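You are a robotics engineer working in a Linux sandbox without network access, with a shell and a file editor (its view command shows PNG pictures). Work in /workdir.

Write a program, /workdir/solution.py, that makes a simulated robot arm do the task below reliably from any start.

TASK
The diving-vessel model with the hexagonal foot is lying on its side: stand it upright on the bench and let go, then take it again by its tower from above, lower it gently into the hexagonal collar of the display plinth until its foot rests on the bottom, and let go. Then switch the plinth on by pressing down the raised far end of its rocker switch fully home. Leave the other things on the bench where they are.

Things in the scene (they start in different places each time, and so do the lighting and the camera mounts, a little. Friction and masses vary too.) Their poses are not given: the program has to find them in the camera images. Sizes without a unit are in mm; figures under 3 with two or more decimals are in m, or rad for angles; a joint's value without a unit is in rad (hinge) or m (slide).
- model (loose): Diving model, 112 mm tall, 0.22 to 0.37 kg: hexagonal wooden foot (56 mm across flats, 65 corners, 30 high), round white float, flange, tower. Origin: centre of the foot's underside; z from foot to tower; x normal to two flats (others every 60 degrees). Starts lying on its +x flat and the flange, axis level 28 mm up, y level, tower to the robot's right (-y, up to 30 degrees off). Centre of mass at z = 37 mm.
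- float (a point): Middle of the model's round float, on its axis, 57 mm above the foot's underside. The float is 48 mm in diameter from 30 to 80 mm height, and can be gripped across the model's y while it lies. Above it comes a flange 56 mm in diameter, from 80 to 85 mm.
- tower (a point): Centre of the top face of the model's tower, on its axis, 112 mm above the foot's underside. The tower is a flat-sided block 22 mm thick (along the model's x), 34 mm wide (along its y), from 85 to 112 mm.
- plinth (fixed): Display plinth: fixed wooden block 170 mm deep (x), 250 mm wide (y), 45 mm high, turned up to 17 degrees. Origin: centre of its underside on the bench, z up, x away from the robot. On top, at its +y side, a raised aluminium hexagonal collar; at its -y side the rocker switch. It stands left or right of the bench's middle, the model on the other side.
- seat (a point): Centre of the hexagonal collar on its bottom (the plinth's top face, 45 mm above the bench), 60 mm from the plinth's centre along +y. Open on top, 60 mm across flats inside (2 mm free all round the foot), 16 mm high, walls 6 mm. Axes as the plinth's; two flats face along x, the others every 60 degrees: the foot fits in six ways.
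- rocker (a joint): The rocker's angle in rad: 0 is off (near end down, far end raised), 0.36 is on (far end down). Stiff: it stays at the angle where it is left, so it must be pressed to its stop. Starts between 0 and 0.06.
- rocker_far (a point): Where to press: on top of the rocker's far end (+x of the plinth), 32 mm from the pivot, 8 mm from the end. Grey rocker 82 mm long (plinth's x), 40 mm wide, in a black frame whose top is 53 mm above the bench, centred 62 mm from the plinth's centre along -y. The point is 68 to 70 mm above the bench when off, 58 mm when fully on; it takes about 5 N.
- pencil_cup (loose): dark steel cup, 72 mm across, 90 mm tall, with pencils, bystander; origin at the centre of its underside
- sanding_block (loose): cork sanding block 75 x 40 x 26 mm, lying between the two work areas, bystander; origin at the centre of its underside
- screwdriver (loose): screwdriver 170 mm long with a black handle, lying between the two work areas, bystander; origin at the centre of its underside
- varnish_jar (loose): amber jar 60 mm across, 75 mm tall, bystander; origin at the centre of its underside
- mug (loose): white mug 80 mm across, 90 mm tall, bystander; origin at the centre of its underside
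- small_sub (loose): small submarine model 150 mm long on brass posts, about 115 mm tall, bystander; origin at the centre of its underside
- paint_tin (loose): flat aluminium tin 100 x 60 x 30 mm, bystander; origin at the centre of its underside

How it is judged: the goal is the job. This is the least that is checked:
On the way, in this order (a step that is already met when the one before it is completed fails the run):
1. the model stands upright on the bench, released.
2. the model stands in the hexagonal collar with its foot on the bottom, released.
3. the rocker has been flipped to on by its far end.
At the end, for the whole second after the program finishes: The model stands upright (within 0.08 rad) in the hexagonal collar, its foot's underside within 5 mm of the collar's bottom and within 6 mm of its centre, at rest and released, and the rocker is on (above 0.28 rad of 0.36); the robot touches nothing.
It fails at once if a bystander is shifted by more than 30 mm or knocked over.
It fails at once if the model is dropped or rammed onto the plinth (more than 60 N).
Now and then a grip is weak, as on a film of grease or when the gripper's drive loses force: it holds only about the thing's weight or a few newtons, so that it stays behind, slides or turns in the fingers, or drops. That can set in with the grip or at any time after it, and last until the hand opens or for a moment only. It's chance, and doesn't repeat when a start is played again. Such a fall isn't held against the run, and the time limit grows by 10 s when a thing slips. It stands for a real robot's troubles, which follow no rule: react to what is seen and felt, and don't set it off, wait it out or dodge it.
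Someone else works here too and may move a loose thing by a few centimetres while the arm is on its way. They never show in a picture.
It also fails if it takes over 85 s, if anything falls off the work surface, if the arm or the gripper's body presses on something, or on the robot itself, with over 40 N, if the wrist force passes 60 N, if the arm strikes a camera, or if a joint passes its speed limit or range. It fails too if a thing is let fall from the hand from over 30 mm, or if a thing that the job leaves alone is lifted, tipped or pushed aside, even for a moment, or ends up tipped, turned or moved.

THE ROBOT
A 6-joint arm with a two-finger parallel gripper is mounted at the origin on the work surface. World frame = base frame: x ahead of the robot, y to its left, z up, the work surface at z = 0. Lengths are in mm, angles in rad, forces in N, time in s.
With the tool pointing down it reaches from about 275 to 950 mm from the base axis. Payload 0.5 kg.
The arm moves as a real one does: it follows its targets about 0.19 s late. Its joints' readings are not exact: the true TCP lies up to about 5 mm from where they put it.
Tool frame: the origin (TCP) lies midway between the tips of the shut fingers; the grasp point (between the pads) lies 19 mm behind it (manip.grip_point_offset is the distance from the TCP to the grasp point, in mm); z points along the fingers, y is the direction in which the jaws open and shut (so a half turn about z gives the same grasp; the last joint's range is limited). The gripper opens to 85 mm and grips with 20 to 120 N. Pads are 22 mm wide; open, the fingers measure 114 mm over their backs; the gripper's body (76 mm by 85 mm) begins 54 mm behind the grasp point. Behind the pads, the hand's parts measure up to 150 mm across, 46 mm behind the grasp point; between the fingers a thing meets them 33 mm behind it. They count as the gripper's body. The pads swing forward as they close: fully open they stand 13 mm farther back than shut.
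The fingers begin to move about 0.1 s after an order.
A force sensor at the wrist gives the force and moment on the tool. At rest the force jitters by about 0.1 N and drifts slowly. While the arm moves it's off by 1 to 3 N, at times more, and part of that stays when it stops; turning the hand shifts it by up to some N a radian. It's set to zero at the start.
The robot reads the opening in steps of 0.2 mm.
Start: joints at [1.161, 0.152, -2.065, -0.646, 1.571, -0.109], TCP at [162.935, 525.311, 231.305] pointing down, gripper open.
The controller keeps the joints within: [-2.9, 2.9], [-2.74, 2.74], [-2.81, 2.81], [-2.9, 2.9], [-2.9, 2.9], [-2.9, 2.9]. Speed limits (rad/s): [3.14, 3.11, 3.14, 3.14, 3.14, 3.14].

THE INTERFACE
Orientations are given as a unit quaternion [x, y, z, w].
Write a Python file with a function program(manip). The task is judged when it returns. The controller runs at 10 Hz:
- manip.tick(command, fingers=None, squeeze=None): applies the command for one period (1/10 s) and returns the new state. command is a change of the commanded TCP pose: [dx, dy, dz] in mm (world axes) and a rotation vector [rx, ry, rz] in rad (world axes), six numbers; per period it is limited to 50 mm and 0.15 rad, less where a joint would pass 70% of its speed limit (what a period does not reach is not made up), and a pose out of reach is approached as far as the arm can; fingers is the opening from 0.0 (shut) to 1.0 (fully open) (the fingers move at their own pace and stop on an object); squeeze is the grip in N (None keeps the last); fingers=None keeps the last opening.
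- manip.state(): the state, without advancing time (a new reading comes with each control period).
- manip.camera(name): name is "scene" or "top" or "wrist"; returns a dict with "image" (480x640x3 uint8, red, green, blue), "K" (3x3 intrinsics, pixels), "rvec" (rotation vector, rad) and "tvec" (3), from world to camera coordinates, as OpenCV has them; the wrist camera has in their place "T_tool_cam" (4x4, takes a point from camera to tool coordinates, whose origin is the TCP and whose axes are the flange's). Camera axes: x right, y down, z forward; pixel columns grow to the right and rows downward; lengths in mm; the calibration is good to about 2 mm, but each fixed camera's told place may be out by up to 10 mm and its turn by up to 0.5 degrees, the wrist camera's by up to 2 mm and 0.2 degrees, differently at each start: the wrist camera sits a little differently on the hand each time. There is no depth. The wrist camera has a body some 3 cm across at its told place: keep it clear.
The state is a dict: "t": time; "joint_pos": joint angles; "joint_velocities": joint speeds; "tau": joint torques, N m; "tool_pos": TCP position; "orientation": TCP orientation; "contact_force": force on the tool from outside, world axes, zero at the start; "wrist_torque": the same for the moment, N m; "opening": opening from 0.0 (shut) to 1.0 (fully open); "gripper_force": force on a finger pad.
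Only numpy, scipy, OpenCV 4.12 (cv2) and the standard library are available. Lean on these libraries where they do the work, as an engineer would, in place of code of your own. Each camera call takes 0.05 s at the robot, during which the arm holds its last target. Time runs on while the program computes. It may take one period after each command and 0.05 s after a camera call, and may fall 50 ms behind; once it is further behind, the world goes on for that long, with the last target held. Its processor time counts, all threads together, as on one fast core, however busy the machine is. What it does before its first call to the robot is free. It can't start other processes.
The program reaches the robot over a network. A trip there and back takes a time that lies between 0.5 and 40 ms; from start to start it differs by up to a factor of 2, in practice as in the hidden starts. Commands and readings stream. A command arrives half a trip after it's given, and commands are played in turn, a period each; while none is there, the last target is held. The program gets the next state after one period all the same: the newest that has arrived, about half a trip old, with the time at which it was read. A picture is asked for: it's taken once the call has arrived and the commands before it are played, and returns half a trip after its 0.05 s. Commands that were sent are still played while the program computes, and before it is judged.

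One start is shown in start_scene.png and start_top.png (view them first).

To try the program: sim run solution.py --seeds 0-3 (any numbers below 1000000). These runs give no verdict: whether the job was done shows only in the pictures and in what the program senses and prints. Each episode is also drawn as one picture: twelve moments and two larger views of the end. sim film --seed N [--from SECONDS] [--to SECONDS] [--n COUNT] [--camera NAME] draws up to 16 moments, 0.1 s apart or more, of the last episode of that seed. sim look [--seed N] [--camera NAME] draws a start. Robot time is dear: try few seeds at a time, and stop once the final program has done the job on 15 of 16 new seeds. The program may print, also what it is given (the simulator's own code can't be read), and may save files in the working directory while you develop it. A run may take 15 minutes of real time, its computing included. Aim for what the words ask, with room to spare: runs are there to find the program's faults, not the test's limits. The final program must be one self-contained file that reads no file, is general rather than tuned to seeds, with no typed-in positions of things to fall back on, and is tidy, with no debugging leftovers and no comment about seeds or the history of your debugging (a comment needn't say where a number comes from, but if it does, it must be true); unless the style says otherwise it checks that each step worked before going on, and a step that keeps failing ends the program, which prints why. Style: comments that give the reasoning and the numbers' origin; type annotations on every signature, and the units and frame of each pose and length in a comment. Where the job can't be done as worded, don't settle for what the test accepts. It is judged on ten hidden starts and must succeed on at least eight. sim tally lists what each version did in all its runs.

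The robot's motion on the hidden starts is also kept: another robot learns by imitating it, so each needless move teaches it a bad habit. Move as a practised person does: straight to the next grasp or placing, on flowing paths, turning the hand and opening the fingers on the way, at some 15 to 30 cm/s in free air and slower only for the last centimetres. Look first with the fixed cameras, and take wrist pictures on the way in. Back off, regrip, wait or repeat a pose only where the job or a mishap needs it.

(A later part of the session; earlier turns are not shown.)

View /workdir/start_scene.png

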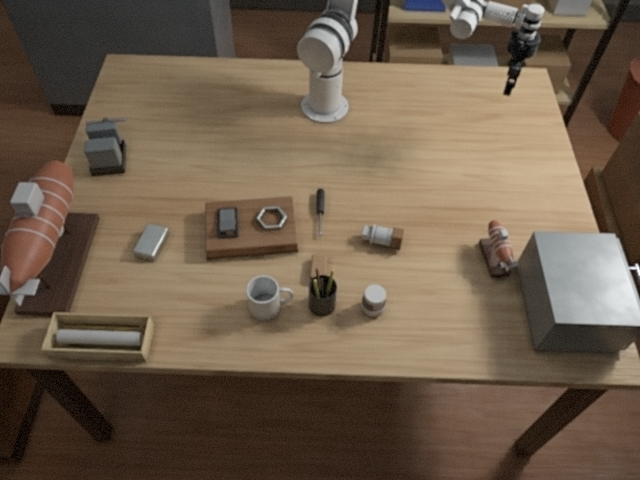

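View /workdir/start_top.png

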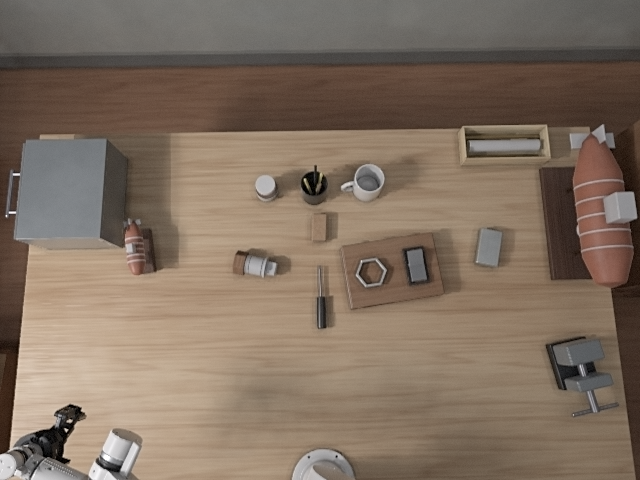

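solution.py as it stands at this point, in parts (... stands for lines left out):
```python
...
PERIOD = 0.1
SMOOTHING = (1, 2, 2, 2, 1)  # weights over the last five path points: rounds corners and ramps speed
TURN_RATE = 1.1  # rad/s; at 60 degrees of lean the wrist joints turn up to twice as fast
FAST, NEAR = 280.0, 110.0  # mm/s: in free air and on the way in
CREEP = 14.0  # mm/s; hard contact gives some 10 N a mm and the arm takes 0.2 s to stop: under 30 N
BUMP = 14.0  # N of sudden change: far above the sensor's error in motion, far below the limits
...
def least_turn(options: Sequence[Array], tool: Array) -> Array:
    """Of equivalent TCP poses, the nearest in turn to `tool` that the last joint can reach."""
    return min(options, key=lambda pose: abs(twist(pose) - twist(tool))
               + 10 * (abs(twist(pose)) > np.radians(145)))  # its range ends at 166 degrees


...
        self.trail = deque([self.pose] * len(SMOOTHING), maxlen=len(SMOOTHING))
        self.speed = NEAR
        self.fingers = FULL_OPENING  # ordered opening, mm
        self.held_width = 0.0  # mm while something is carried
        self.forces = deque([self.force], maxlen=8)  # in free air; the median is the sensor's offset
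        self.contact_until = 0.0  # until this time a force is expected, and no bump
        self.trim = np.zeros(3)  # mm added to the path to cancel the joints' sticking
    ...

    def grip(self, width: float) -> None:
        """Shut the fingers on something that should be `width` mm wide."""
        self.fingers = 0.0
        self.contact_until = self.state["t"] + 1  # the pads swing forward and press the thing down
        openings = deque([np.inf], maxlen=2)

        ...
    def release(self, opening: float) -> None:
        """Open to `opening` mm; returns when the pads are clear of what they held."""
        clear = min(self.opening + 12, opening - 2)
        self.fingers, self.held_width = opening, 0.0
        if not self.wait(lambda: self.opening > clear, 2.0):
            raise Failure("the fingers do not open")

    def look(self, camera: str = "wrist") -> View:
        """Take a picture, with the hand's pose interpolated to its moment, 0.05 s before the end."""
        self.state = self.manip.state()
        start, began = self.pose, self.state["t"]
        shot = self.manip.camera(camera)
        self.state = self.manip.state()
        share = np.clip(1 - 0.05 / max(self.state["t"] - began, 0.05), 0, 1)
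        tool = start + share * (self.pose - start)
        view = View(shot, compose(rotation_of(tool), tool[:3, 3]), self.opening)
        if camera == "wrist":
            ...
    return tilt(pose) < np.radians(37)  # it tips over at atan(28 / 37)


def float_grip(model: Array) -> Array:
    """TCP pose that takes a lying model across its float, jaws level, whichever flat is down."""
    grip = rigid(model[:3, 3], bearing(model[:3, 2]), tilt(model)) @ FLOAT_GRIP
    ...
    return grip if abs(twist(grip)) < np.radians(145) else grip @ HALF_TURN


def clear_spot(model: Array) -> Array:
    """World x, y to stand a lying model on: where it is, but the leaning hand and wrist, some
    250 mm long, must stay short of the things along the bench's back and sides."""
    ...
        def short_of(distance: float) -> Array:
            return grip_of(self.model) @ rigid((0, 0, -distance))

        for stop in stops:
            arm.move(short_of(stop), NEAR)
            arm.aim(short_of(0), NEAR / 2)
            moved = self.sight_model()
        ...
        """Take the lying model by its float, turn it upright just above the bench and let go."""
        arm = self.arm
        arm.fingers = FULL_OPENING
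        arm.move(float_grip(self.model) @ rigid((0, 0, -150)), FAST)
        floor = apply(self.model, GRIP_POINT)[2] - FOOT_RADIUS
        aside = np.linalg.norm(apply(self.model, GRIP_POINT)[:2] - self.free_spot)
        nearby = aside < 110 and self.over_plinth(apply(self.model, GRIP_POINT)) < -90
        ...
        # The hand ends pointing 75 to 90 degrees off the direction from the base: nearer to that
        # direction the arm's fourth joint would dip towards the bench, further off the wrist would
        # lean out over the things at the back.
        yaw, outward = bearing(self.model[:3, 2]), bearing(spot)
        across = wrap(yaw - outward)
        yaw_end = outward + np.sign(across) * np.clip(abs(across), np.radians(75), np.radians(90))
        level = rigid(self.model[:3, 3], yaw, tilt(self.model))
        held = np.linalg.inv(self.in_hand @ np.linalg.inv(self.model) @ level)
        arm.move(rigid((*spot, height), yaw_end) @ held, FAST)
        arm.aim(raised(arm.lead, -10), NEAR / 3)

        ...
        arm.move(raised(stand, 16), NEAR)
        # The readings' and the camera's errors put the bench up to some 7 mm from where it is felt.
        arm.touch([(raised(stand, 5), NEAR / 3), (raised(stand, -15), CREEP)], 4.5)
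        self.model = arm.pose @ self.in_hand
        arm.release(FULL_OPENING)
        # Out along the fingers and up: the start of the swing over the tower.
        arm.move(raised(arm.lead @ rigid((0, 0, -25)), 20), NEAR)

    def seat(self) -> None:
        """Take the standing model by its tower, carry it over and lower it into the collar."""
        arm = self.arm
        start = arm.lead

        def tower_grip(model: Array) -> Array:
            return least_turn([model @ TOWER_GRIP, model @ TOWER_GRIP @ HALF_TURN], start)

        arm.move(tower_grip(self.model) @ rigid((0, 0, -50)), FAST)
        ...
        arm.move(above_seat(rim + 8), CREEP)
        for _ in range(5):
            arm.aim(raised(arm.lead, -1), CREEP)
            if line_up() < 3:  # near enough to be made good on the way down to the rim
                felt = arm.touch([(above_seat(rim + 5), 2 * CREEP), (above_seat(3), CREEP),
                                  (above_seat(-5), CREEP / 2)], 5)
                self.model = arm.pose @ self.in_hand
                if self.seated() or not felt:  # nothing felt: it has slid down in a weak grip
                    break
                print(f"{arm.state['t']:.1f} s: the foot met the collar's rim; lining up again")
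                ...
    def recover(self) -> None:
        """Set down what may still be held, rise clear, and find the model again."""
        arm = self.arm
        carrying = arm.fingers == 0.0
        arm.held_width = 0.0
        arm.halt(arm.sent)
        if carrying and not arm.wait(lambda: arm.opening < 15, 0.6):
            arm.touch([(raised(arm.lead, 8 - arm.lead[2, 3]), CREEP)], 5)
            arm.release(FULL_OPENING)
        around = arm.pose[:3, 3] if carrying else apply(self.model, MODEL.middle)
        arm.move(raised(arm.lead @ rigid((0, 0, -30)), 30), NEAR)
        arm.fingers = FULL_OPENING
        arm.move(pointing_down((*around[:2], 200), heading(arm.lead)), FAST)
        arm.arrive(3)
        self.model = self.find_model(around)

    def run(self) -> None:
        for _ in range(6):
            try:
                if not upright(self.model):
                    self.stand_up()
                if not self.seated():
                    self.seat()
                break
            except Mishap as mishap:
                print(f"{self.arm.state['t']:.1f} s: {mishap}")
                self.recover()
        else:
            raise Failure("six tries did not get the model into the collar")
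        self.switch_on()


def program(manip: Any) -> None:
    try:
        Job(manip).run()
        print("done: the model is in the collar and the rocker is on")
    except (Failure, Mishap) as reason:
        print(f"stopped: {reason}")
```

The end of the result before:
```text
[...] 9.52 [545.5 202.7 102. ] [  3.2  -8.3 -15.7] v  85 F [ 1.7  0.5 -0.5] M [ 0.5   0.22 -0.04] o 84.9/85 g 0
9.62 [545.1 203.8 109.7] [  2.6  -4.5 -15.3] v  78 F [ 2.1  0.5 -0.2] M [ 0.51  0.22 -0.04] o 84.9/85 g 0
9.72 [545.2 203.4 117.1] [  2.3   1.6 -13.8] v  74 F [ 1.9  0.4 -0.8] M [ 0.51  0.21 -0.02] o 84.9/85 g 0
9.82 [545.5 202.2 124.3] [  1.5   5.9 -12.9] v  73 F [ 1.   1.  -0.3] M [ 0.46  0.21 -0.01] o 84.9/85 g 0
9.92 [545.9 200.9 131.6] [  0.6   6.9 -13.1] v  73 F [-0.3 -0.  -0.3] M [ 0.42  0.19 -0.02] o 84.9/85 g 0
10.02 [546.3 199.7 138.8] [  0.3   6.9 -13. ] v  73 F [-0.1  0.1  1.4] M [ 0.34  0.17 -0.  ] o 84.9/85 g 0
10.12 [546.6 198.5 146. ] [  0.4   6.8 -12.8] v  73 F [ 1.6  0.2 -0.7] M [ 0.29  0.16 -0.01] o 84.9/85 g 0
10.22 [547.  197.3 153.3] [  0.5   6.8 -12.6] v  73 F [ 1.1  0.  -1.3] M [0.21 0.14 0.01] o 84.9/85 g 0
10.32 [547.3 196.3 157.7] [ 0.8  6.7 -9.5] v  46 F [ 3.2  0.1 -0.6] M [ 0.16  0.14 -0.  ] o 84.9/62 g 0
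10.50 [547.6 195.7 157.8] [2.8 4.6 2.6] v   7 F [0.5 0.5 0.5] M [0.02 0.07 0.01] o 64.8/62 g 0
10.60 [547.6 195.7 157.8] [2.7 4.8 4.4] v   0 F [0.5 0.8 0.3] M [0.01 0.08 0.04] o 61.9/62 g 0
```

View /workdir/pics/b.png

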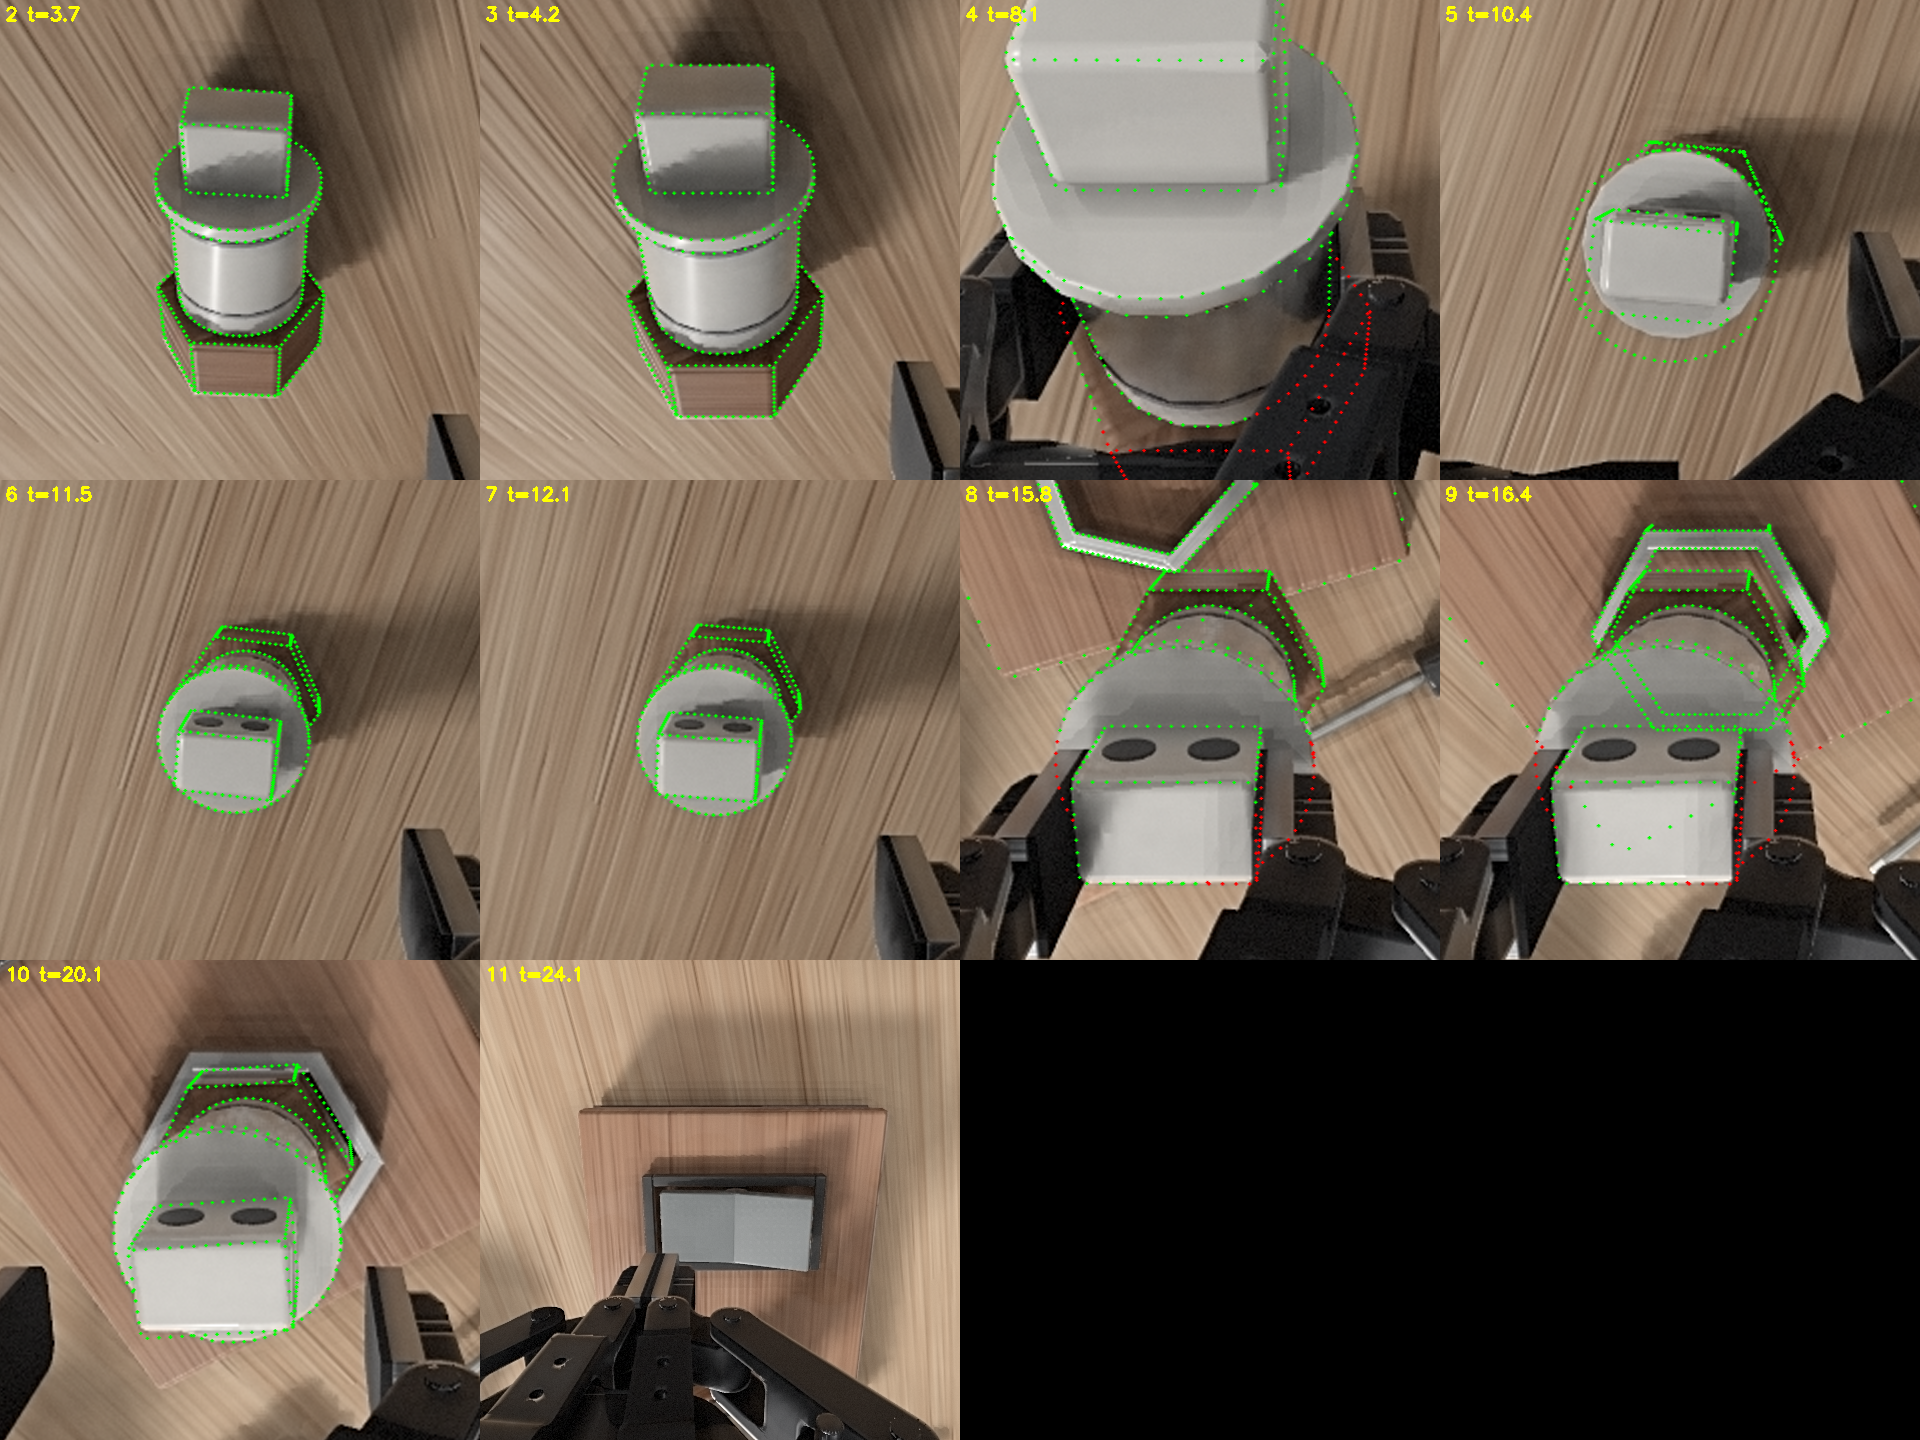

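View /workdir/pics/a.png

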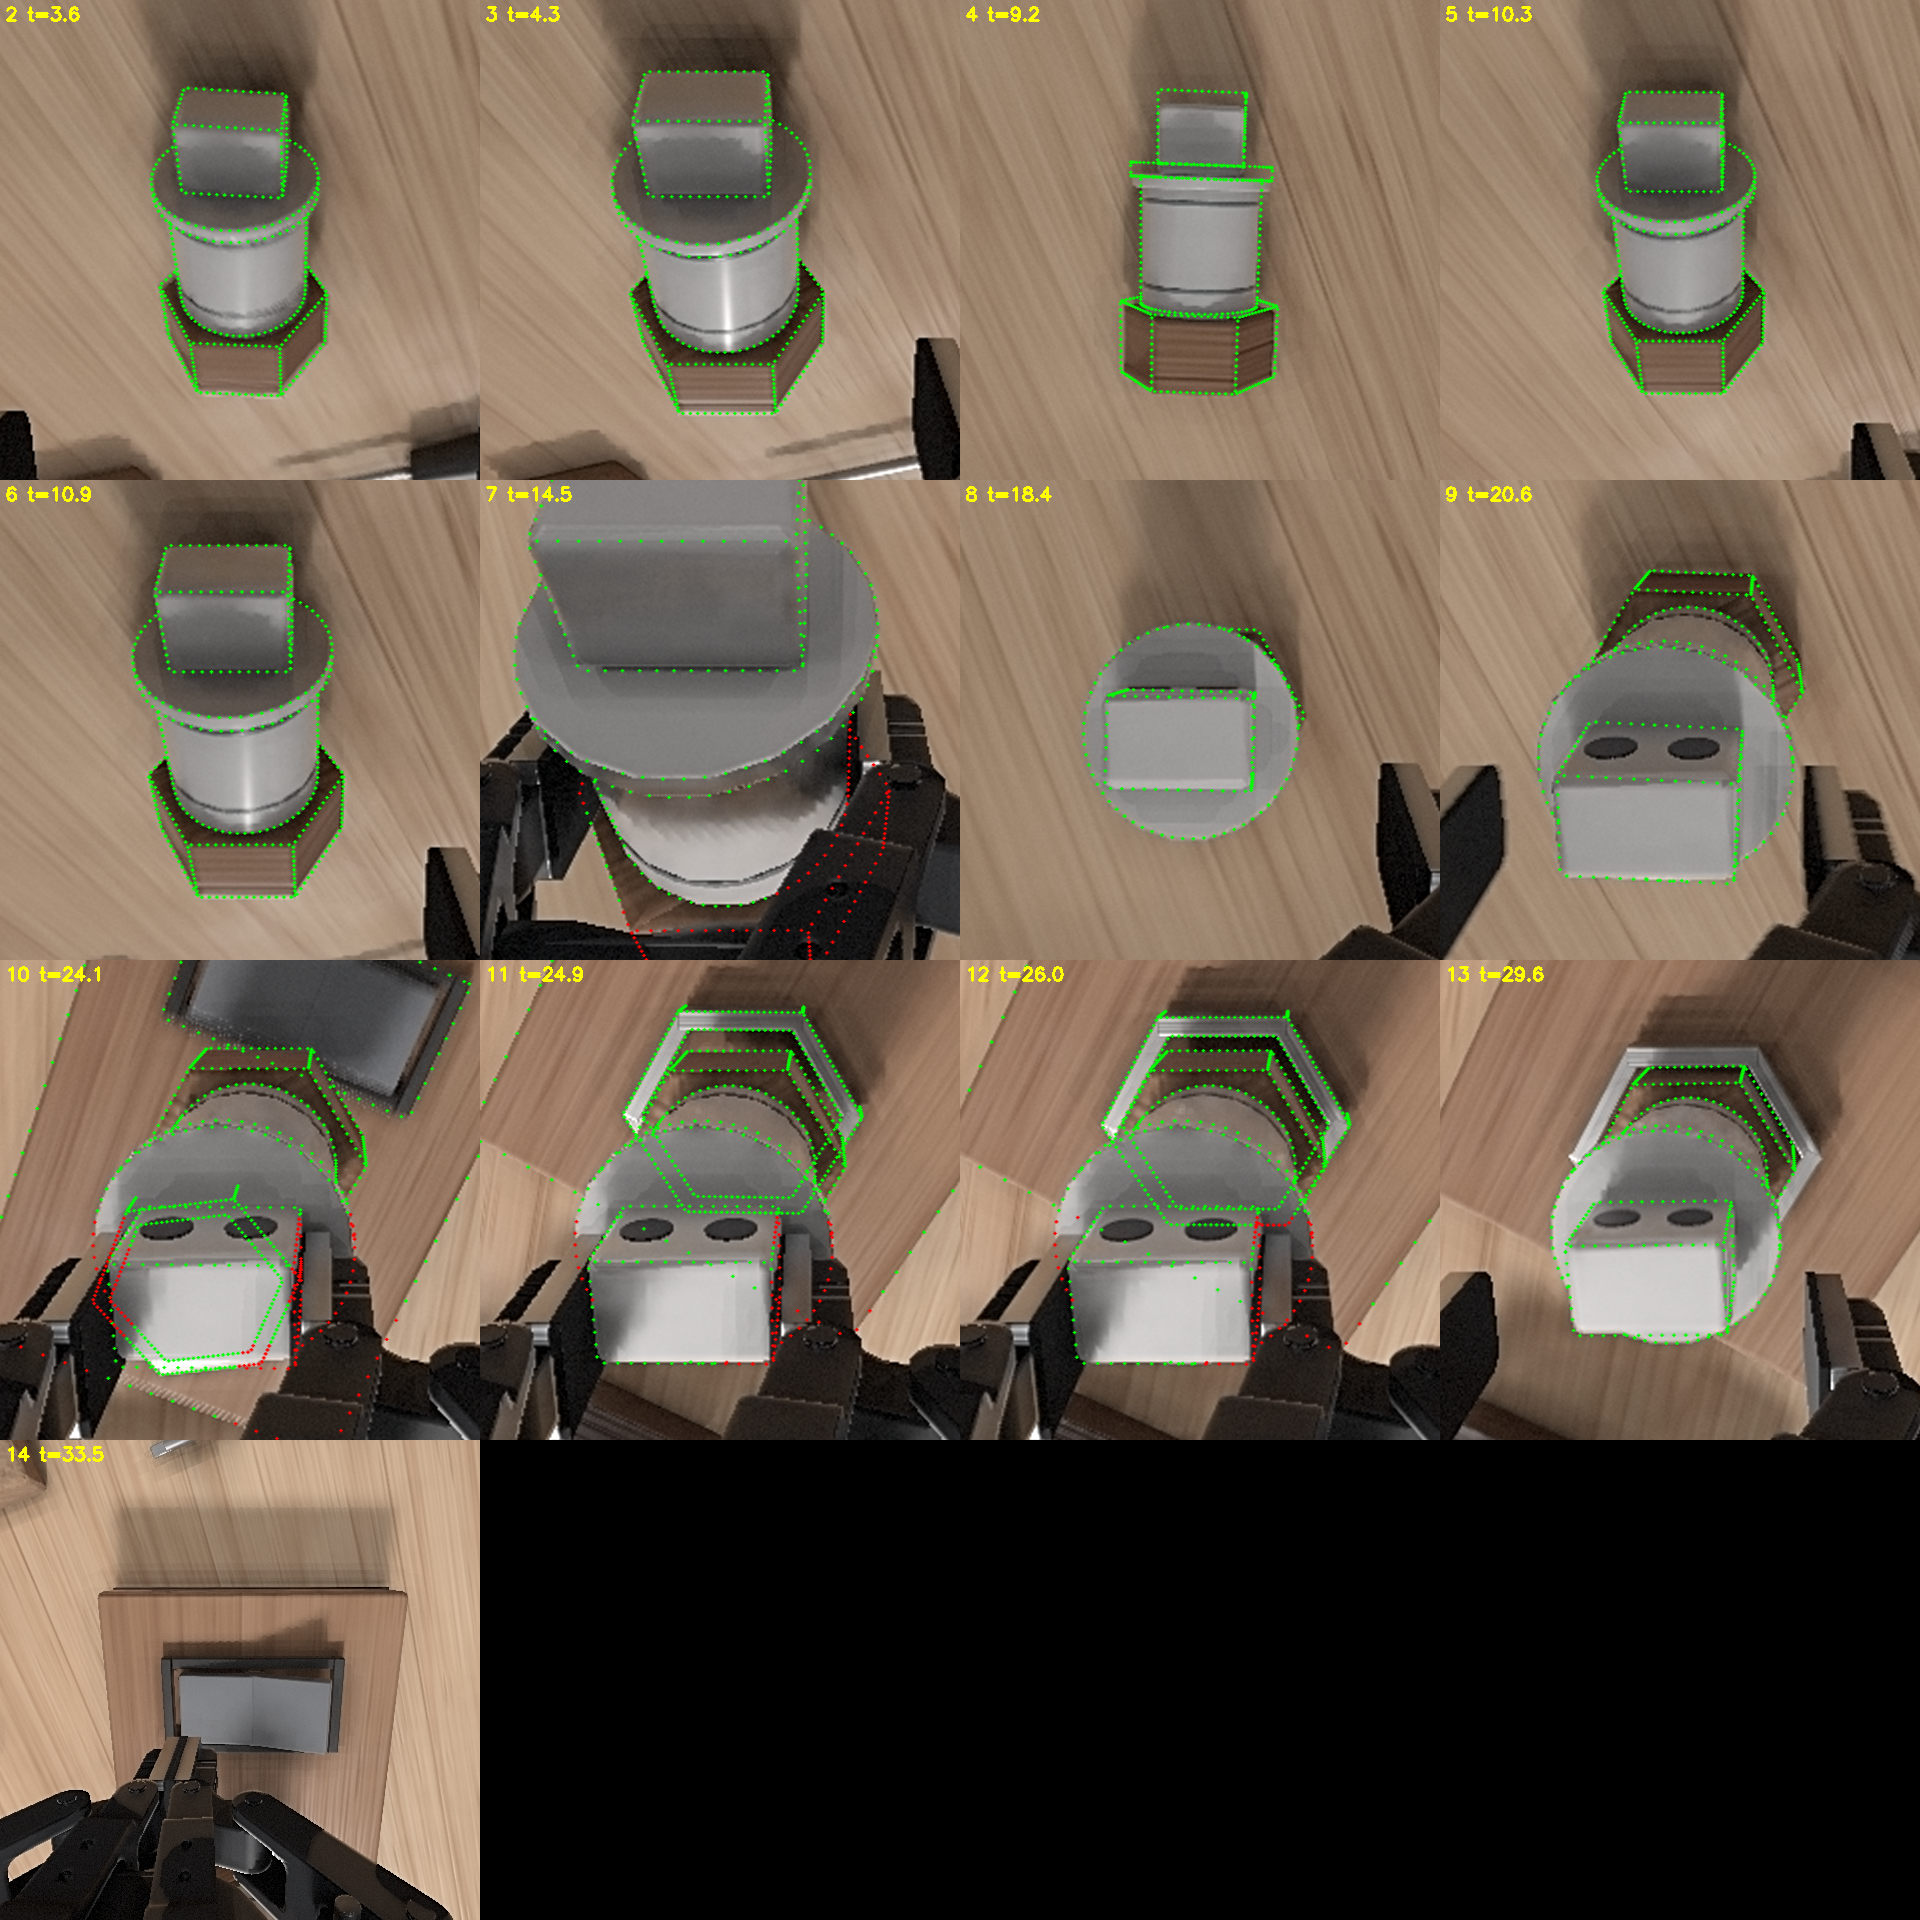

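```bash
cd /workdir/dev; python3 - <<'E'
from ed import Ed
e=Ed('b_task.py')
e.rep("0.6, 0.76","0.6, 0.72")
e.between('        """Take a picture, with the hand','        tool = start + share','''        """Take a picture, with the hand's pose interpolated to its moment.

        That is 0.05 s before the call's end, and in blurred pictures up to 0.02 s earlier.
        """
        self.state = self.manip.state()
        start, began = self.pose, self.state["t"]
        shot = self.manip.camera(camera)
        self.state = self.manip.state()
        share = 1 - 0.058 / max(self.state["t"] - began, 0.05)
''')
e.between("def float_grip(","def clear_spot(",'''def unrolled(model: Array) -> Array:
    """A lying model's pose as if its +x flat were down; the round float feels the same."""
    return rigid(model[:3, 3], bearing(model[:3, 2]), tilt(model))


''')
e.rep("""        arm.move(float_grip(self.model) @ rigid((0, 0, -150)), FAST)
""","""        # The camera rides on the tower's side, and so ends on top, unless the last joint forbids.
        flipped = abs(twist(unrolled(self.model) @ FLOAT_GRIP)) > MAX_TWIST

        def float_grip(model: Array) -> Array:
            return unrolled(model) @ FLOAT_GRIP @ (HALF_TURN if flipped else np.eye(4))

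        arm.move(float_grip(self.model) @ rigid((0, 0, -150)), FAST)
""")
e.rep("np.radians(145)))  # its range ends at 166 degrees","MAX_TWIST))")
e.rep("FAST, NEAR = 280.0","MAX_TWIST = np.radians(145)  # the last joint's range ends at 166 degrees\nFAST, NEAR = 280.0")
e.between("        yaw, outward = bearing","        arm.move(rigid((*spot, height)",'''        across = wrap(bearing(self.model[:3, 2]) - bearing(spot))
        # A camera that ends underneath is kept on the side away from the plinth.
        side = np.sign(self.plinth[1, 3] - spot[1] if flipped else across)
        yaw_end = bearing(spot) + side * np.clip(abs(across), np.radians(75), np.radians(90))
        held = np.linalg.inv(self.in_hand @ np.linalg.inv(self.model) @ unrolled(self.model))
''')
e.rep("""        self.model = arm.pose @ self.in_hand
        arm.release(FULL_OPENING)
""","""        arm.release(FULL_OPENING)
        model = arm.pose @ self.in_hand
        self.model = rigid((*model[:2, 3], min(model[2, 3], 0)), bearing(model[:3, 0]))
""")
e.rep("""        start = arm.lead

        def tower_grip""","""
        def tower_grip""")
e.rep("HALF_TURN], start)","HALF_TURN], arm.lead)")
e.rep("""        for stop in stops:
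            arm.move(short_of(stop), NEAR)""","""        for stop in stops:
            arm.move(short_of(stop), 1.5 * NEAR if stop > 100 else NEAR)""")
e.rep("line_up() < 3:","line_up() < 3.5:")
e.rep("        self.held_width = 0.0  # mm while something is carried\n","        self.gripping = False  # from the order to grip until the next release\n        self.held_width = 0.0  # mm while something is carried\n")
e.rep("        self.fingers = 0.0\n        self.contact_until","        self.fingers, self.gripping = 0.0, True\n        self.contact_until")
e.rep("self.fingers, self.held_width = opening, 0.0","self.fingers, self.gripping, self.held_width = opening, False, 0.0")
e.between("        carrying = arm.fingers == 0.0","def program(",'''        arm.held_width = 0.0
        arm.halt(arm.sent)
        around = arm.pose[:3, 3] if arm.gripping else apply(self.model, MODEL.middle)
        if arm.gripping and not arm.wait(lambda: arm.opening < 15, 0.6):
            arm.touch([(raised(arm.lead, 8 - arm.lead[2, 3]), CREEP)], 5)
            arm.release(FULL_OPENING)
        arm.move(raised(arm.lead @ rigid((0, 0, -30)), 30), NEAR)
        arm.fingers, arm.gripping = FULL_OPENING, False
        # From 200 mm up the wrist camera takes in as far as the model may tumble.
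        arm.move(pointing_down((*around[:2], 200), heading(arm.lead)), FAST)
        arm.arrive(3)
        self.model = self.find_model(around)

    def run(self) -> None:
        """Do the steps that are still to do, again after each mishap."""
        for attempt in range(6):
            try:
                if attempt:
                    self.recover()
                if not upright(self.model):
                    self.stand_up()
                if not self.seated():
                    self.seat()
                self.switch_on()
                return
            except Mishap as mishap:
                print(f"{self.arm.state['t']:.1f} s: {mishap}")
        raise Failure("six tries have ended in mishaps")


''')
e.rep("except (Failure, Mishap) as reason","except Failure as reason")
e.save()
E
cd ..; sh dev/mk.sh; sed -n '/^# -* moving/,$p' solution.py; awk 'length>100{print FILENAME": "FNR}' solution.py
```

```text
# ---------------------------------------------------------------- moving

PERIOD = 0.1
SMOOTHING = (1, 2, 2, 2, 1)  # weights over the last five path points: rounds corners and ramps speed
TURN_RATE = 1.1  # rad/s; at 60 degrees of lean the wrist joints turn up to twice as fast
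MAX_TWIST = np.radians(145)  # the last joint's range ends at 166 degrees
FAST, NEAR = 280.0, 110.0  # mm/s: in free air and on the way in
CREEP = 14.0  # mm/s; hard contact gives some 10 N a mm and the arm takes 0.2 s to stop: under 30 N
BUMP = 14.0  # N of sudden change: far above the sensor's error in motion, far below the limits
SQUEEZE = 60.0  # N


class Mishap(Exception):
    """A step did not work; the job may go on after a new look."""


class Failure(Exception):
    """The job cannot go on."""


def heading(tool: Array) -> float:
    """Direction of the tool's x from above, read off the jaws' axis, which stays about level."""
    return bearing(tool[:3, 1]) + np.pi / 2


def twist(tool: Array) -> float:
    """Heading from the direction away from the base: about minus the last joint's angle."""
    return wrap(heading(tool) - bearing(tool[:3, 3]))


def pointing_down(position: Sequence[float], yaw: float) -> Array:
    """TCP pose at world `position` with the fingers down and the tool's x towards `yaw`."""
    return rigid(position, yaw) @ np.diag([1.0, -1.0, -1.0, 1.0])


def least_turn(options: Sequence[Array], tool: Array) -> Array:
    """Of equivalent TCP poses, the nearest in turn to `tool` that the last joint can reach."""
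    return min(options, key=lambda pose: abs(twist(pose) - twist(tool))
               + 10 * (abs(twist(pose)) > MAX_TWIST))


class Arm:
    """Leads the TCP along straight legs, smoothed into one flowing path, and watches the senses.

    `lead` is the point on the legs. The smoothing and the arm's own lag put the real hand about
    0.4 s behind it, so a move returns in time for the next to blend in.
    """

    def __init__(self, manip: Any) -> None:
        self.manip = manip
        self.state = manip.state()
        self.sent = self.lead = self.goal = self.pose  # TCP poses
        self.trail = deque([self.pose] * len(SMOOTHING), maxlen=len(SMOOTHING))
        self.speed = NEAR
        self.fingers = FULL_OPENING  # ordered opening, mm
        self.gripping = False  # from the order to grip until the next release
        self.held_width = 0.0  # mm while something is carried
        self.forces = deque([self.force], maxlen=8)  # in free air; the median is the sensor's offset
        self.contact_until = 0.0  # until this time a force is expected, and no bump
        self.trim = np.zeros(3)  # mm added to the path to cancel the joints' sticking

    @property
    def pose(self) -> Array:
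        return compose(Rotation.from_quat(self.state["orientation"]), self.state["tool_pos"])

    @property
    def opening(self) -> float:
        return self.state["opening"] * FULL_OPENING

    @property
    def force(self) -> Array:
        return np.asarray(self.state["contact_force"])

    def send(self, pose: Array) -> None:
        """Command a TCP pose for one period, within the controller's limits so that none is lost."""
        shift = pose[:3, 3] - self.sent[:3, 3]
        turn = (rotation_of(pose) * rotation_of(self.sent).inv()).as_rotvec()
        command = np.r_[shift, turn] / max(1, np.linalg.norm(shift) / 45, np.linalg.norm(turn) / 0.13)
        if self.state["t"] > self.contact_until:
            self.forces.append(self.force)
        self.state = self.manip.tick(command, fingers=self.fingers / FULL_OPENING, squeeze=SQUEEZE)
        self.sent = compose(Rotation.from_rotvec(command[3:]) * rotation_of(self.sent),
                            self.sent[:3, 3] + command[:3])

    def step(self) -> bool:
        """Advance one period towards the goal; True once the lead has reached it."""
        start, goal = self.lead, self.goal
        shift = goal[:3, 3] - start[:3, 3]
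        # Heading and lean are blended apart, so the heading goes the way the last joint allows.
        spin = twist(goal) - twist(start) + wrap(bearing(goal[:3, 3]) - bearing(start[:3, 3]))
        lean = (rotation_of(start).inv() * rotation_of(rigid(yaw=-spin) @ goal)).as_rotvec()
        seconds = max(np.linalg.norm(shift) / self.speed,
                      np.hypot(spin, np.linalg.norm(lean)) / TURN_RATE)
        share = 1 / max(1, round(seconds / PERIOD))
        self.lead = compose(Rotation.from_euler("z", share * spin) * rotation_of(start)
                            * Rotation.from_rotvec(share * lean), start[:3, 3] + share * shift)
        self.trail.append(self.lead)
        trail = np.array(self.trail)
        self.send(compose(Rotation.from_matrix(trail[:, :3, :3]).mean(SMOOTHING),
                          np.average(trail[:, :3, 3], axis=0, weights=SMOOTHING) + self.trim))
        if self.held_width and self.opening < self.held_width - 6:
            self.halt(self.sent)
            raise Mishap("the model slipped out of the grip")
        if (self.state["t"] > self.contact_until
                and np.linalg.norm(self.force - np.median(self.forces, axis=0)) > BUMP):
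            self.halt(self.pose)
            raise Mishap("the hand bumped into something")
        return share == 1

    def aim(self, goal: Array, speed: float) -> None:
        self.goal, self.speed = goal, speed

    def move(self, goal: Array, speed: float) -> None:
        """Run the lead to the TCP pose `goal` at `speed` mm/s."""
        self.aim(goal, speed)
        while not self.step():
            pass

    def wait(self, done: Callable[[], bool], seconds: float) -> bool:
        """Carry on until `done`, for at most `seconds`."""
        for _ in range(round(seconds / PERIOD)):
            if done():
                return True
            self.step()
        return done()

    def arrive(self, within: float) -> None:
        """Let the hand catch up to `within` mm of the goal."""
        self.wait(lambda: np.linalg.norm(self.pose[:3, 3] - self.goal[:3, 3]) < within, 0.8)

    def halt(self, pose: Array) -> None:
        """Drop the rest of the path and hold `pose`; at the hand's own, it presses no further."""
        self.lead = self.goal = pose
        self.trail.extend([pose] * len(SMOOTHING))
        self.trim = np.zeros(3)
        self.contact_until = self.state["t"] + 0.7
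        self.send(pose)

    def touch(self, legs: Sequence[tuple[Array, float]], push: float) -> bool:
        """Go down (TCP pose, speed) legs until `push` N is felt from below; False if it never is."""
        offset = np.median(self.forces, axis=0)
        legs, overrun = deque(legs), 0
        sent = deque([self.sent] * 3, maxlen=3)
        while overrun < len(SMOOTHING):
            self.contact_until = self.state["t"] + 1
            if legs:
                self.aim(*legs[0])
            if self.step() and legs:
                legs.popleft()
            overrun += not legs
            felt = self.force - offset
            if felt[2] > push or np.linalg.norm(felt) > BUMP:
                break
            # At a creep the joints stick and the hand strays up to 2 mm sideways from where it was
            # sent two periods before. Half of what is not yet made up is taken off each period.
            sent.append(self.sent)
            stray = (self.pose - sent[0])[:2, 3]
            self.trim[:2] = np.clip((self.trim[:2] - stray) / 2, -2, 2)
        self.halt(self.pose)
        return overrun < len(SMOOTHING)

    def grip(self, width: float) -> None:
        """Shut the fingers on something that should be `width` mm wide."""
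        self.fingers, self.gripping = 0.0, True
        self.contact_until = self.state["t"] + 1  # the pads swing forward and press the thing down
        openings = deque([np.inf], maxlen=2)

        def stopped() -> bool:
            openings.append(self.opening)
            return openings[0] - openings[1] < 0.5 and self.opening < widest - 3

        widest = self.opening
        self.wait(stopped, 2.0)
        if abs(self.opening - width) > 4:
            raise Mishap(f"the fingers stopped at {self.opening:.0f} mm, not at {width:.0f}")
        self.held_width = width
        self.contact_until = self.state["t"] + 0.7

    def lift(self, height: float, speed: float) -> bool:
        """Raise what was just gripped; False, back where it was, if the grip fades at once."""
        start = self.lead
        self.aim(raised(start, height), speed)
        while True:
            if self.state["gripper_force"] < SQUEEZE / 2 and self.sent[2, 3] - start[2, 3] < 12:
                self.halt(start)
                return False
            if self.step():
                return True

    def release(self, opening: float) -> None:
        """Open to `opening` mm; returns when the pads are clear of what they held."""
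        clear = min(self.opening + 12, opening - 2)
        self.fingers, self.gripping, self.held_width = opening, False, 0.0
        if not self.wait(lambda: self.opening > clear, 2.0):
            raise Failure("the fingers do not open")

    def look(self, camera: str = "wrist") -> View:
        """Take a picture, with the hand's pose interpolated to its moment.

        That is 0.05 s before the call's end, and in blurred pictures up to 0.02 s earlier.
        """
        self.state = self.manip.state()
        start, began = self.pose, self.state["t"]
        shot = self.manip.camera(camera)
        self.state = self.manip.state()
        share = 1 - 0.058 / max(self.state["t"] - began, 0.05)
        tool = start + share * (self.pose - start)
        view = View(shot, compose(rotation_of(tool), tool[:3, 3]), self.opening)
        if camera == "wrist":
            self.step()  # the picture is worked on while this period plays
        return view


# ---------------------------------------------------------------- the job

# The float grip, as the TCP's pose in the model's frame. A lean of 30 degrees becomes 60 the other
# way once the model stands, which keeps the wrist off the bench and off its singular pose. At 52 mm
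# the slanted pads are about 7 mm from both foot and flange. The TCP goes 16 mm past the axis: enough
# for the pads to hold the float's widest line, and the flange stays clear of the palm.
GRIP_POINT = (0.0, 0.0, 52.0)
FLOAT_GRIP = (rigid(GRIP_POINT, 0, np.radians(30 - 90)) @ pointing_down((0, 0, -16), 0))
TOWER_GRIP = pointing_down((0, 0, 91), 0)  # likewise; the tips stay 6 mm above the flange
TOWER_OPENING = 62.0  # mm: 14 free on each side of the tower
HALF_TURN = rigid(yaw=np.pi)
CARRY_HEIGHT = 92.0  # of the foot above the bench: 20 mm over the rocker, 31 over the collar
GOOD_FIT, SURE_FIT = 0.6, 0.72  # support at which a fit is trusted, and no better one is sought

# Spreads for `refine`: shifts in mm, then turns.
ON_BENCH = (20, 20, 1, 0.005, 0.005, 0.3)  # world axes, seen by a fixed camera
AT_REST = (10, 10, 4, 0.015, 0.015, 0.2)  # world axes, seen through the arm's inexact readings
FALLEN = (10, 10, 8, 0.15, 0.15, 0.3)  # world axes; it may lean on something
IN_HAND = (3, 2, 6, 0.015, 0.06, 0.02)  # tool axes; the pads leave one turn free


def turned(pose: Array, shape: Shape, degrees: Sequence[float]) -> list[Array]:
    """The pose turned by each angle about the vertical through the shape's middle."""
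    middle = apply(pose, shape.middle)
    return [rigid(middle, np.radians(angle)) @ rigid(-middle) @ pose for angle in degrees]


def improve(fit: Fit, view: View, guesses: Sequence[Array], spread: Sequence[float],
            axes: Array = np.eye(3)) -> Fit:
    """Fit the model from one guess after another until a fit is sure; returns the best."""
    for guess in guesses:
        if fit.support >= SURE_FIT:
            break
        fit = max(fit, refine(view, MODEL, guess, spread, axes), key=lambda each: each.support)
    return fit


def rolls(pose: Array) -> list[Array]:
    """The model's three poses that differ only in how the tower stands to the foot's flats."""
    return [pose @ rigid(yaw=k * np.pi / 3) for k in (0, 1, -1)]


def upright(pose: Array) -> bool:
    return tilt(pose) < np.radians(37)  # it tips over at atan(28 / 37)


def unrolled(model: Array) -> Array:
    """A lying model's pose as if its +x flat were down; the round float feels the same."""
    return rigid(model[:3, 3], bearing(model[:3, 2]), tilt(model))


def clear_spot(model: Array) -> Array:
    """World x, y to stand a lying model on: where it is, but the leaning hand and wrist, some
    250 mm long, must stay short of the things along the bench's back and sides."""
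    return np.clip(apply(model, GRIP_POINT)[:2], (400, -200), (580, 200))


class Job:
    """The three steps, and what is known of the model and the plinth."""

    def __init__(self, manip: Any) -> None:
        self.arm = Arm(manip)
        self.model, self.plinth = self.survey()
        self.in_hand = np.eye(4)  # the model's pose in the tool frame while it is held
        self.free_spot = clear_spot(self.model)  # for when it has fallen somewhere less free

    # ------------------------------------------------------------ finding things

    def survey(self) -> tuple[Array, Array]:
        """Poses of model and plinth, averaged over the fixed cameras, whose errors are their own."""
        ahead, reach = (550, 0, 0), (220, 400)  # mm: the stretch of bench in front of the arm
        models, plinths = [], []
        for camera in ("top", "scene"):
            view = self.arm.look(camera)
            for shape, guesses, cell, found in (
                    (MODEL, turned(lying(ahead, -np.pi / 2), MODEL, range(-30, 31, 10)), 3, models),
                    (PLINTH, turned(rigid(ahead), PLINTH, range(-15, 16, 6)), 4, plinths)):
                guess = search(view, shape, guesses, reach, cell)[0][1]
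                found.append(refine(view, shape, guess, ON_BENCH))

        def merge(name: str, fits: list[Fit]) -> Array:
            best = max(fits, key=lambda fit: fit.support)
            if best.support < GOOD_FIT:
                raise Failure(f"the fixed cameras do not show the {name}")
            places = [fit.pose[:3, 3] for fit in fits
                      if np.linalg.norm(fit.pose[:3, 3] - best.pose[:3, 3]) < 45]
            return compose(rotation_of(best.pose), np.mean(places, axis=0))

        return merge("model", models), merge("plinth", plinths)

    def sight_model(self) -> float:
        """Update the resting model from a wrist picture; returns how far it moved, in mm."""
        view = self.arm.look()
        fit = refine(view, MODEL, self.model, AT_REST)
        if fit.support < SURE_FIT:  # the fixed cameras' error, or someone has moved it
            found = search(view, MODEL, turned(self.model, MODEL, range(-28, 29, 7)), (64, 64), 2)
            guesses = [pose for _, pose in found]
            fit = improve(fit, view, rolls(guesses[0]) + guesses[1:], AT_REST)
        if fit.support < GOOD_FIT:
            raise Mishap("the model is not where it was")
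        ends = [(0, 0, 0), (0, 0, MODEL_HEIGHT)]
        moved = np.linalg.norm(apply(fit.pose, ends) - apply(self.model, ends), axis=1).max()
        self.model = fit.pose
        return float(moved)

    def sight_held(self, view: View, slips: Sequence[Array]) -> None:
        """Update the model's pose in the hand; `slips` are ways it may have gone (tool frame)."""
        axes = view.tool[:3, :3]
        fit = refine(view, MODEL, view.tool @ self.in_hand, IN_HAND, axes)
        fit = improve(fit, view, [view.tool @ slip for slip in slips], IN_HAND, axes)
        if fit.support < GOOD_FIT:
            raise Mishap("the model does not sit in the hand as it was gripped")
        self.in_hand = np.linalg.inv(view.tool) @ fit.pose
        view.blockers.append((MODEL, fit.pose))

    def sight_plinth(self, view: View) -> bool:
        """Update the plinth from a wrist picture; False if it is not made out."""
        guesses = [self.plinth, search(view, PLINTH, [self.plinth], (24, 24), 2)[0][1]]
        fit = max((refine(view, PLINTH, guess, AT_REST) for guess in guesses),
                  key=lambda each: each.support)
        if fit.support >= GOOD_FIT:
            self.plinth = fit.pose
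        return fit.support >= GOOD_FIT

    def over_plinth(self, point: Array) -> float:
        """How far a world point is inside the plinth's outline, mm; negative outside."""
        return float(np.min((85, 125) - np.abs(apply(np.linalg.inv(self.plinth), point)[:2])))

    def find_model(self, around: Array) -> Array:
        """The model's pose after a mishap near the world point `around`, however it has landed."""
        for camera in ("wrist", "scene", "top"):
            view = self.arm.look(camera)
            reach, spread = ((150, 150), FALLEN) if camera == "wrist" else ((250, 250), ON_BENCH)
            guesses = []
            for floor in (0.0, PLINTH_TOP):
                flat = search(view, MODEL, turned(lying(around, 0, floor), MODEL, range(0, 360, 10)),
                              reach, 3)
                # Colour says little about a standing model's turn, so the edges try every one.
                standing = search(view, MODEL, [rigid((*around[:2], floor))], reach, 2)[0][1]
                guesses += [roll for guess in (flat[0][1], flat[1][1],
                                               *turned(standing, MODEL, range(0, 60, 12)))
                            if (self.over_plinth(apply(guess, MODEL.middle)) > 0) == (floor > 0)
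                            for roll in rolls(guess)]
            fits = [refine(view, MODEL, guess, spread) for guess in guesses]
            if fits:
                fit = refine(view, MODEL, max(fits, key=lambda each: each.support).pose, spread)
                if fit.support >= GOOD_FIT:
                    return fit.pose
        raise Failure("no camera shows where the model has gone")

    def seated(self) -> bool:
        offset = apply(np.linalg.inv(self.plinth), self.model[:3, 3]) - SEAT
        return np.hypot(*offset[:2]) < 6 and abs(offset[2]) < 5 and tilt(self.model) < 0.07

    # ------------------------------------------------------------ the steps

    def take(self, grip_of: Callable[[Array], Array], width: float, stops: Sequence[float],
             lift: float) -> None:
        """Close in along the fingers' axis, grip `width` mm and start a lift of `lift` mm.

        `grip_of` gives the TCP's pose for a pose of the model. A picture is taken as the lead
        passes each of `stops` (mm short of the grip), since the model may be moved meanwhile.
        """
        arm = self.arm
        opening = arm.fingers

        def short_of(distance: float) -> Array:
            return grip_of(self.model) @ rigid((0, 0, -distance))

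        for stop in stops:
            arm.move(short_of(stop), 1.5 * NEAR if stop > 100 else NEAR)
            arm.aim(short_of(0), NEAR / 2)
            moved = self.sight_model()
        if moved > 10:  # at the last moment: line up anew before the fingers come alongside
            arm.move(short_of(stops[-1] + 10), NEAR)
            arm.arrive(4)
            self.sight_model()
        arm.move(short_of(stops[-1] / 2), NEAR)
        for _ in range(3):
            arm.move(short_of(0), NEAR / 2)
            arm.arrive(3)
            arm.grip(width)
            self.in_hand = np.linalg.inv(arm.pose) @ self.model
            if arm.lift(lift, 1.3 * NEAR):
                return
            print(f"{arm.state['t']:.1f} s: the grip is weak; gripping again")
            arm.release(opening)
            self.sight_model()
        raise Mishap("the grip stays weak")

    def stand_up(self) -> None:
        """Take the lying model by its float, turn it upright just above the bench and let go."""
        arm = self.arm
        arm.fingers = FULL_OPENING
        # The camera rides on the tower's side, and so ends on top, unless the last joint forbids.
        flipped = abs(twist(unrolled(self.model) @ FLOAT_GRIP)) > MAX_TWIST

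        def float_grip(model: Array) -> Array:
            return unrolled(model) @ FLOAT_GRIP @ (HALF_TURN if flipped else np.eye(4))

        arm.move(float_grip(self.model) @ rigid((0, 0, -150)), FAST)
        floor = apply(self.model, GRIP_POINT)[2] - FOOT_RADIUS
        aside = np.linalg.norm(apply(self.model, GRIP_POINT)[:2] - self.free_spot)
        nearby = aside < 110 and self.over_plinth(apply(self.model, GRIP_POINT)) < -90
        # Height of the foot once it hangs upright. On the way its edge swings to hypot(52, 28)
        # = 59 mm below the grip point, so most of the rise comes before the turn.
        height = 22.0 if nearby else CARRY_HEIGHT
        self.take(float_grip, FLOAT_WIDTH, (105, 55),
                  GRIP_POINT[2] + height - 8 - FOOT_RADIUS - floor)

        spot = clear_spot(self.model) if nearby else self.free_spot
        # The hand ends pointing 75 to 90 degrees off the direction from the base: nearer to that
        # direction the arm's fourth joint would dip towards the bench, further off the wrist would
        # lean out over the things at the back.
        across = wrap(bearing(self.model[:3, 2]) - bearing(spot))
        # A camera that ends underneath is kept on the side away from the plinth.
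        side = np.sign(self.plinth[1, 3] - spot[1] if flipped else across)
        yaw_end = bearing(spot) + side * np.clip(abs(across), np.radians(75), np.radians(90))
        held = np.linalg.inv(self.in_hand @ np.linalg.inv(self.model) @ unrolled(self.model))
        arm.move(rigid((*spot, height), yaw_end) @ held, FAST)
        arm.aim(raised(arm.lead, -10), NEAR / 3)

        # In a weak grip the heavy foot swings down about the jaws' axis and the float slides.
        pivot, sense = apply(self.in_hand, GRIP_POINT), np.sign(self.in_hand[0, 2])
        swings = [rigid(pivot, 0, sense * np.radians(angle)) @ rigid(-pivot) @ self.in_hand
                  for angle in range(0, 61, 10)]
        self.sight_held(arm.look(), [swing @ rigid((0, 0, -slide))
                                     for swing in swings for slide in (0, 7)])
        model = arm.goal @ self.in_hand
        righting = Rotation.align_vectors([(0, 0, 1)], [model[:3, 2]])[0]
        stand = compose(righting * rotation_of(model), (*spot, 0)) @ np.linalg.inv(self.in_hand)
        arm.move(raised(stand, 16), NEAR)
        # The readings' and the camera's errors put the bench up to some 7 mm from where it is felt.
        arm.touch([(raised(stand, 5), NEAR / 3), (raised(stand, -15), CREEP)], 4.5)
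        arm.release(FULL_OPENING)
        model = arm.pose @ self.in_hand
        self.model = rigid((*model[:2, 3], min(model[2, 3], 0)), bearing(model[:3, 0]))
        # Out along the fingers and up: the start of the swing over the tower.
        arm.move(raised(arm.lead @ rigid((0, 0, -25)), 20), NEAR)

    def seat(self) -> None:
        """Take the standing model by its tower, carry it over and lower it into the collar."""
        arm = self.arm

        def tower_grip(model: Array) -> Array:
            return least_turn([model @ TOWER_GRIP, model @ TOWER_GRIP @ HALF_TURN], arm.lead)

        arm.move(tower_grip(self.model) @ rigid((0, 0, -50)), FAST)
        arm.fingers = TOWER_OPENING
        # Straight up past the low things on the bench, and at full height well before the plinth.
        ramp = np.clip(-self.over_plinth(self.model[:3, 3]) - 70, 0, 80)
        self.take(tower_grip, TOWER_WIDTH, (35,), CARRY_HEIGHT - ramp / 2 - self.model[2, 3])
        gripped = self.in_hand

        def above_seat(height: float) -> Array:
            """TCP pose with the foot lined up with the collar, `height` mm above its bottom."""
            return raised(least_turn([self.plinth @ rigid(SEAT, k * np.pi / 3)
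                                      @ np.linalg.inv(self.in_hand) for k in range(6)], arm.lead),
                          height)

        over = above_seat(CARRY_HEIGHT - PLINTH_TOP)
        if ramp:
            way = (over - arm.lead)[:2, 3]
            arm.move(rigid((*(way * ramp / np.linalg.norm(way)), ramp / 2)) @ arm.lead, 0.8 * FAST)
        arm.move(over, 0.8 * FAST)

        slips = [rigid((0, 0, slide)) @ gripped for slide in range(0, 21, 5)]
        rim = COLLAR_TOP - PLINTH_TOP

        def line_up() -> float:
            """See foot and collar in one picture, which cancels the camera's error; mm to go."""
            view = arm.look()
            self.sight_held(view, slips)
            if not self.sight_plinth(view):
                return np.inf
            return float(np.linalg.norm((above_seat(0) - arm.goal)[:2, 3]))

        # A joint that starts or turns back sticks for a few mrad, so the sideways corrections are
        # made early, and the last centimetre above the rim is straight down.
        arm.move(above_seat(rim + 26), NEAR / 2)
        arm.aim(above_seat(rim + 23), NEAR / 2)
        line_up()
        arm.move(above_seat(rim + 20), NEAR)
        arm.move(above_seat(rim + 11), 3 * CREEP)
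        arm.move(above_seat(rim + 8), CREEP)
        for _ in range(5):
            arm.aim(raised(arm.lead, -1), CREEP)
            if line_up() < 3.5:  # near enough to be made good on the way down to the rim
                felt = arm.touch([(above_seat(rim + 5), 2 * CREEP), (above_seat(3), CREEP),
                                  (above_seat(-5), CREEP / 2)], 5)
                self.model = arm.pose @ self.in_hand
                if self.seated() or not felt:  # nothing felt: it has slid down in a weak grip
                    break
                print(f"{arm.state['t']:.1f} s: the foot met the collar's rim; lining up again")
                arm.move(raised(arm.lead, 3), 2 * CREEP)
            arm.move(above_seat(rim + 10), 2 * CREEP)
            arm.arrive(2)
        else:
            raise Mishap("the foot does not go into the collar")
        arm.release(TOWER_OPENING)

        # Up past the tower's top and off towards the rocker, with a look back at the model.
        arm.move(raised(arm.lead, 40), NEAR)
        arm.move(rigid((*(0.3 * (self.press_pose() - arm.lead)[:2, 3]), 8)) @ arm.lead, 1.5 * NEAR)
        arm.aim(raised(self.press_pose(), 55), 1.5 * NEAR)
        self.sight_model()
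        if not self.seated():
            raise Mishap("the model does not stand on the collar's bottom")

    def press_pose(self) -> Array:
        """TCP pose with the rocker pressed home, the fingertips' narrow way along the rocker."""
        return least_turn([self.plinth @ pointing_down(ROCKER_HOME, side * np.pi / 2)
                           for side in (-1, 1)], self.arm.lead)

    def switch_on(self) -> None:
        """Press the rocker's far end with the shut fingers until its stop is felt."""
        arm = self.arm
        arm.fingers = 0.0
        for _ in range(3):
            home = self.press_pose()
            arm.move(raised(home, 55), 1.5 * NEAR)
            arm.move(raised(home, 22), NEAR)
            # The rocker gives at about 5 N, so twice that is its stop.
            felt = arm.touch([(raised(home, 15), NEAR / 3), (raised(home, 4), 1.3 * CREEP),
                              (raised(home, -8), 0.6 * CREEP)], 11)
            short = arm.pose[2, 3] - home[2, 3]
            arm.move(raised(home, 55), NEAR)
            arm.arrive(3)
            if felt and abs(short) < 4.5:
                return
            print(f"the press ended {short:.1f} mm above the rocker's stop; looking again")
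            self.sight_plinth(arm.look())
        raise Failure("the rocker does not go home")

    def recover(self) -> None:
        """Set down what may still be held, rise clear, and find the model again."""
        arm = self.arm
        arm.held_width = 0.0
        arm.halt(arm.sent)
        around = arm.pose[:3, 3] if arm.gripping else apply(self.model, MODEL.middle)
        if arm.gripping and not arm.wait(lambda: arm.opening < 15, 0.6):
            arm.touch([(raised(arm.lead, 8 - arm.lead[2, 3]), CREEP)], 5)
            arm.release(FULL_OPENING)
        arm.move(raised(arm.lead @ rigid((0, 0, -30)), 30), NEAR)
        arm.fingers, arm.gripping = FULL_OPENING, False
        # From 200 mm up the wrist camera takes in as far as the model may tumble.
        arm.move(pointing_down((*around[:2], 200), heading(arm.lead)), FAST)
        arm.arrive(3)
        self.model = self.find_model(around)

    def run(self) -> None:
        """Do the steps that are still to do, again after each mishap."""
        for attempt in range(6):
            try:
                if attempt:
                    self.recover()
                if not upright(self.model):
                    self.stand_up()
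                if not self.seated():
                    self.seat()
                self.switch_on()
                return
            except Mishap as mishap:
                print(f"{self.arm.state['t']:.1f} s: {mishap}")
        raise Failure("six tries have ended in mishaps")


def program(manip: Any) -> None:
    try:
        Job(manip).run()
        print("done: the model is in the collar and the rocker is on")
    except Failure as reason:
        print(f"stopped: {reason}")
solution.py: 340
solution.py: 394
solution.py: 411
solution.py: 414
solution.py: 476
solution.py: 554
solution.py: 619
solution.py: 685
```

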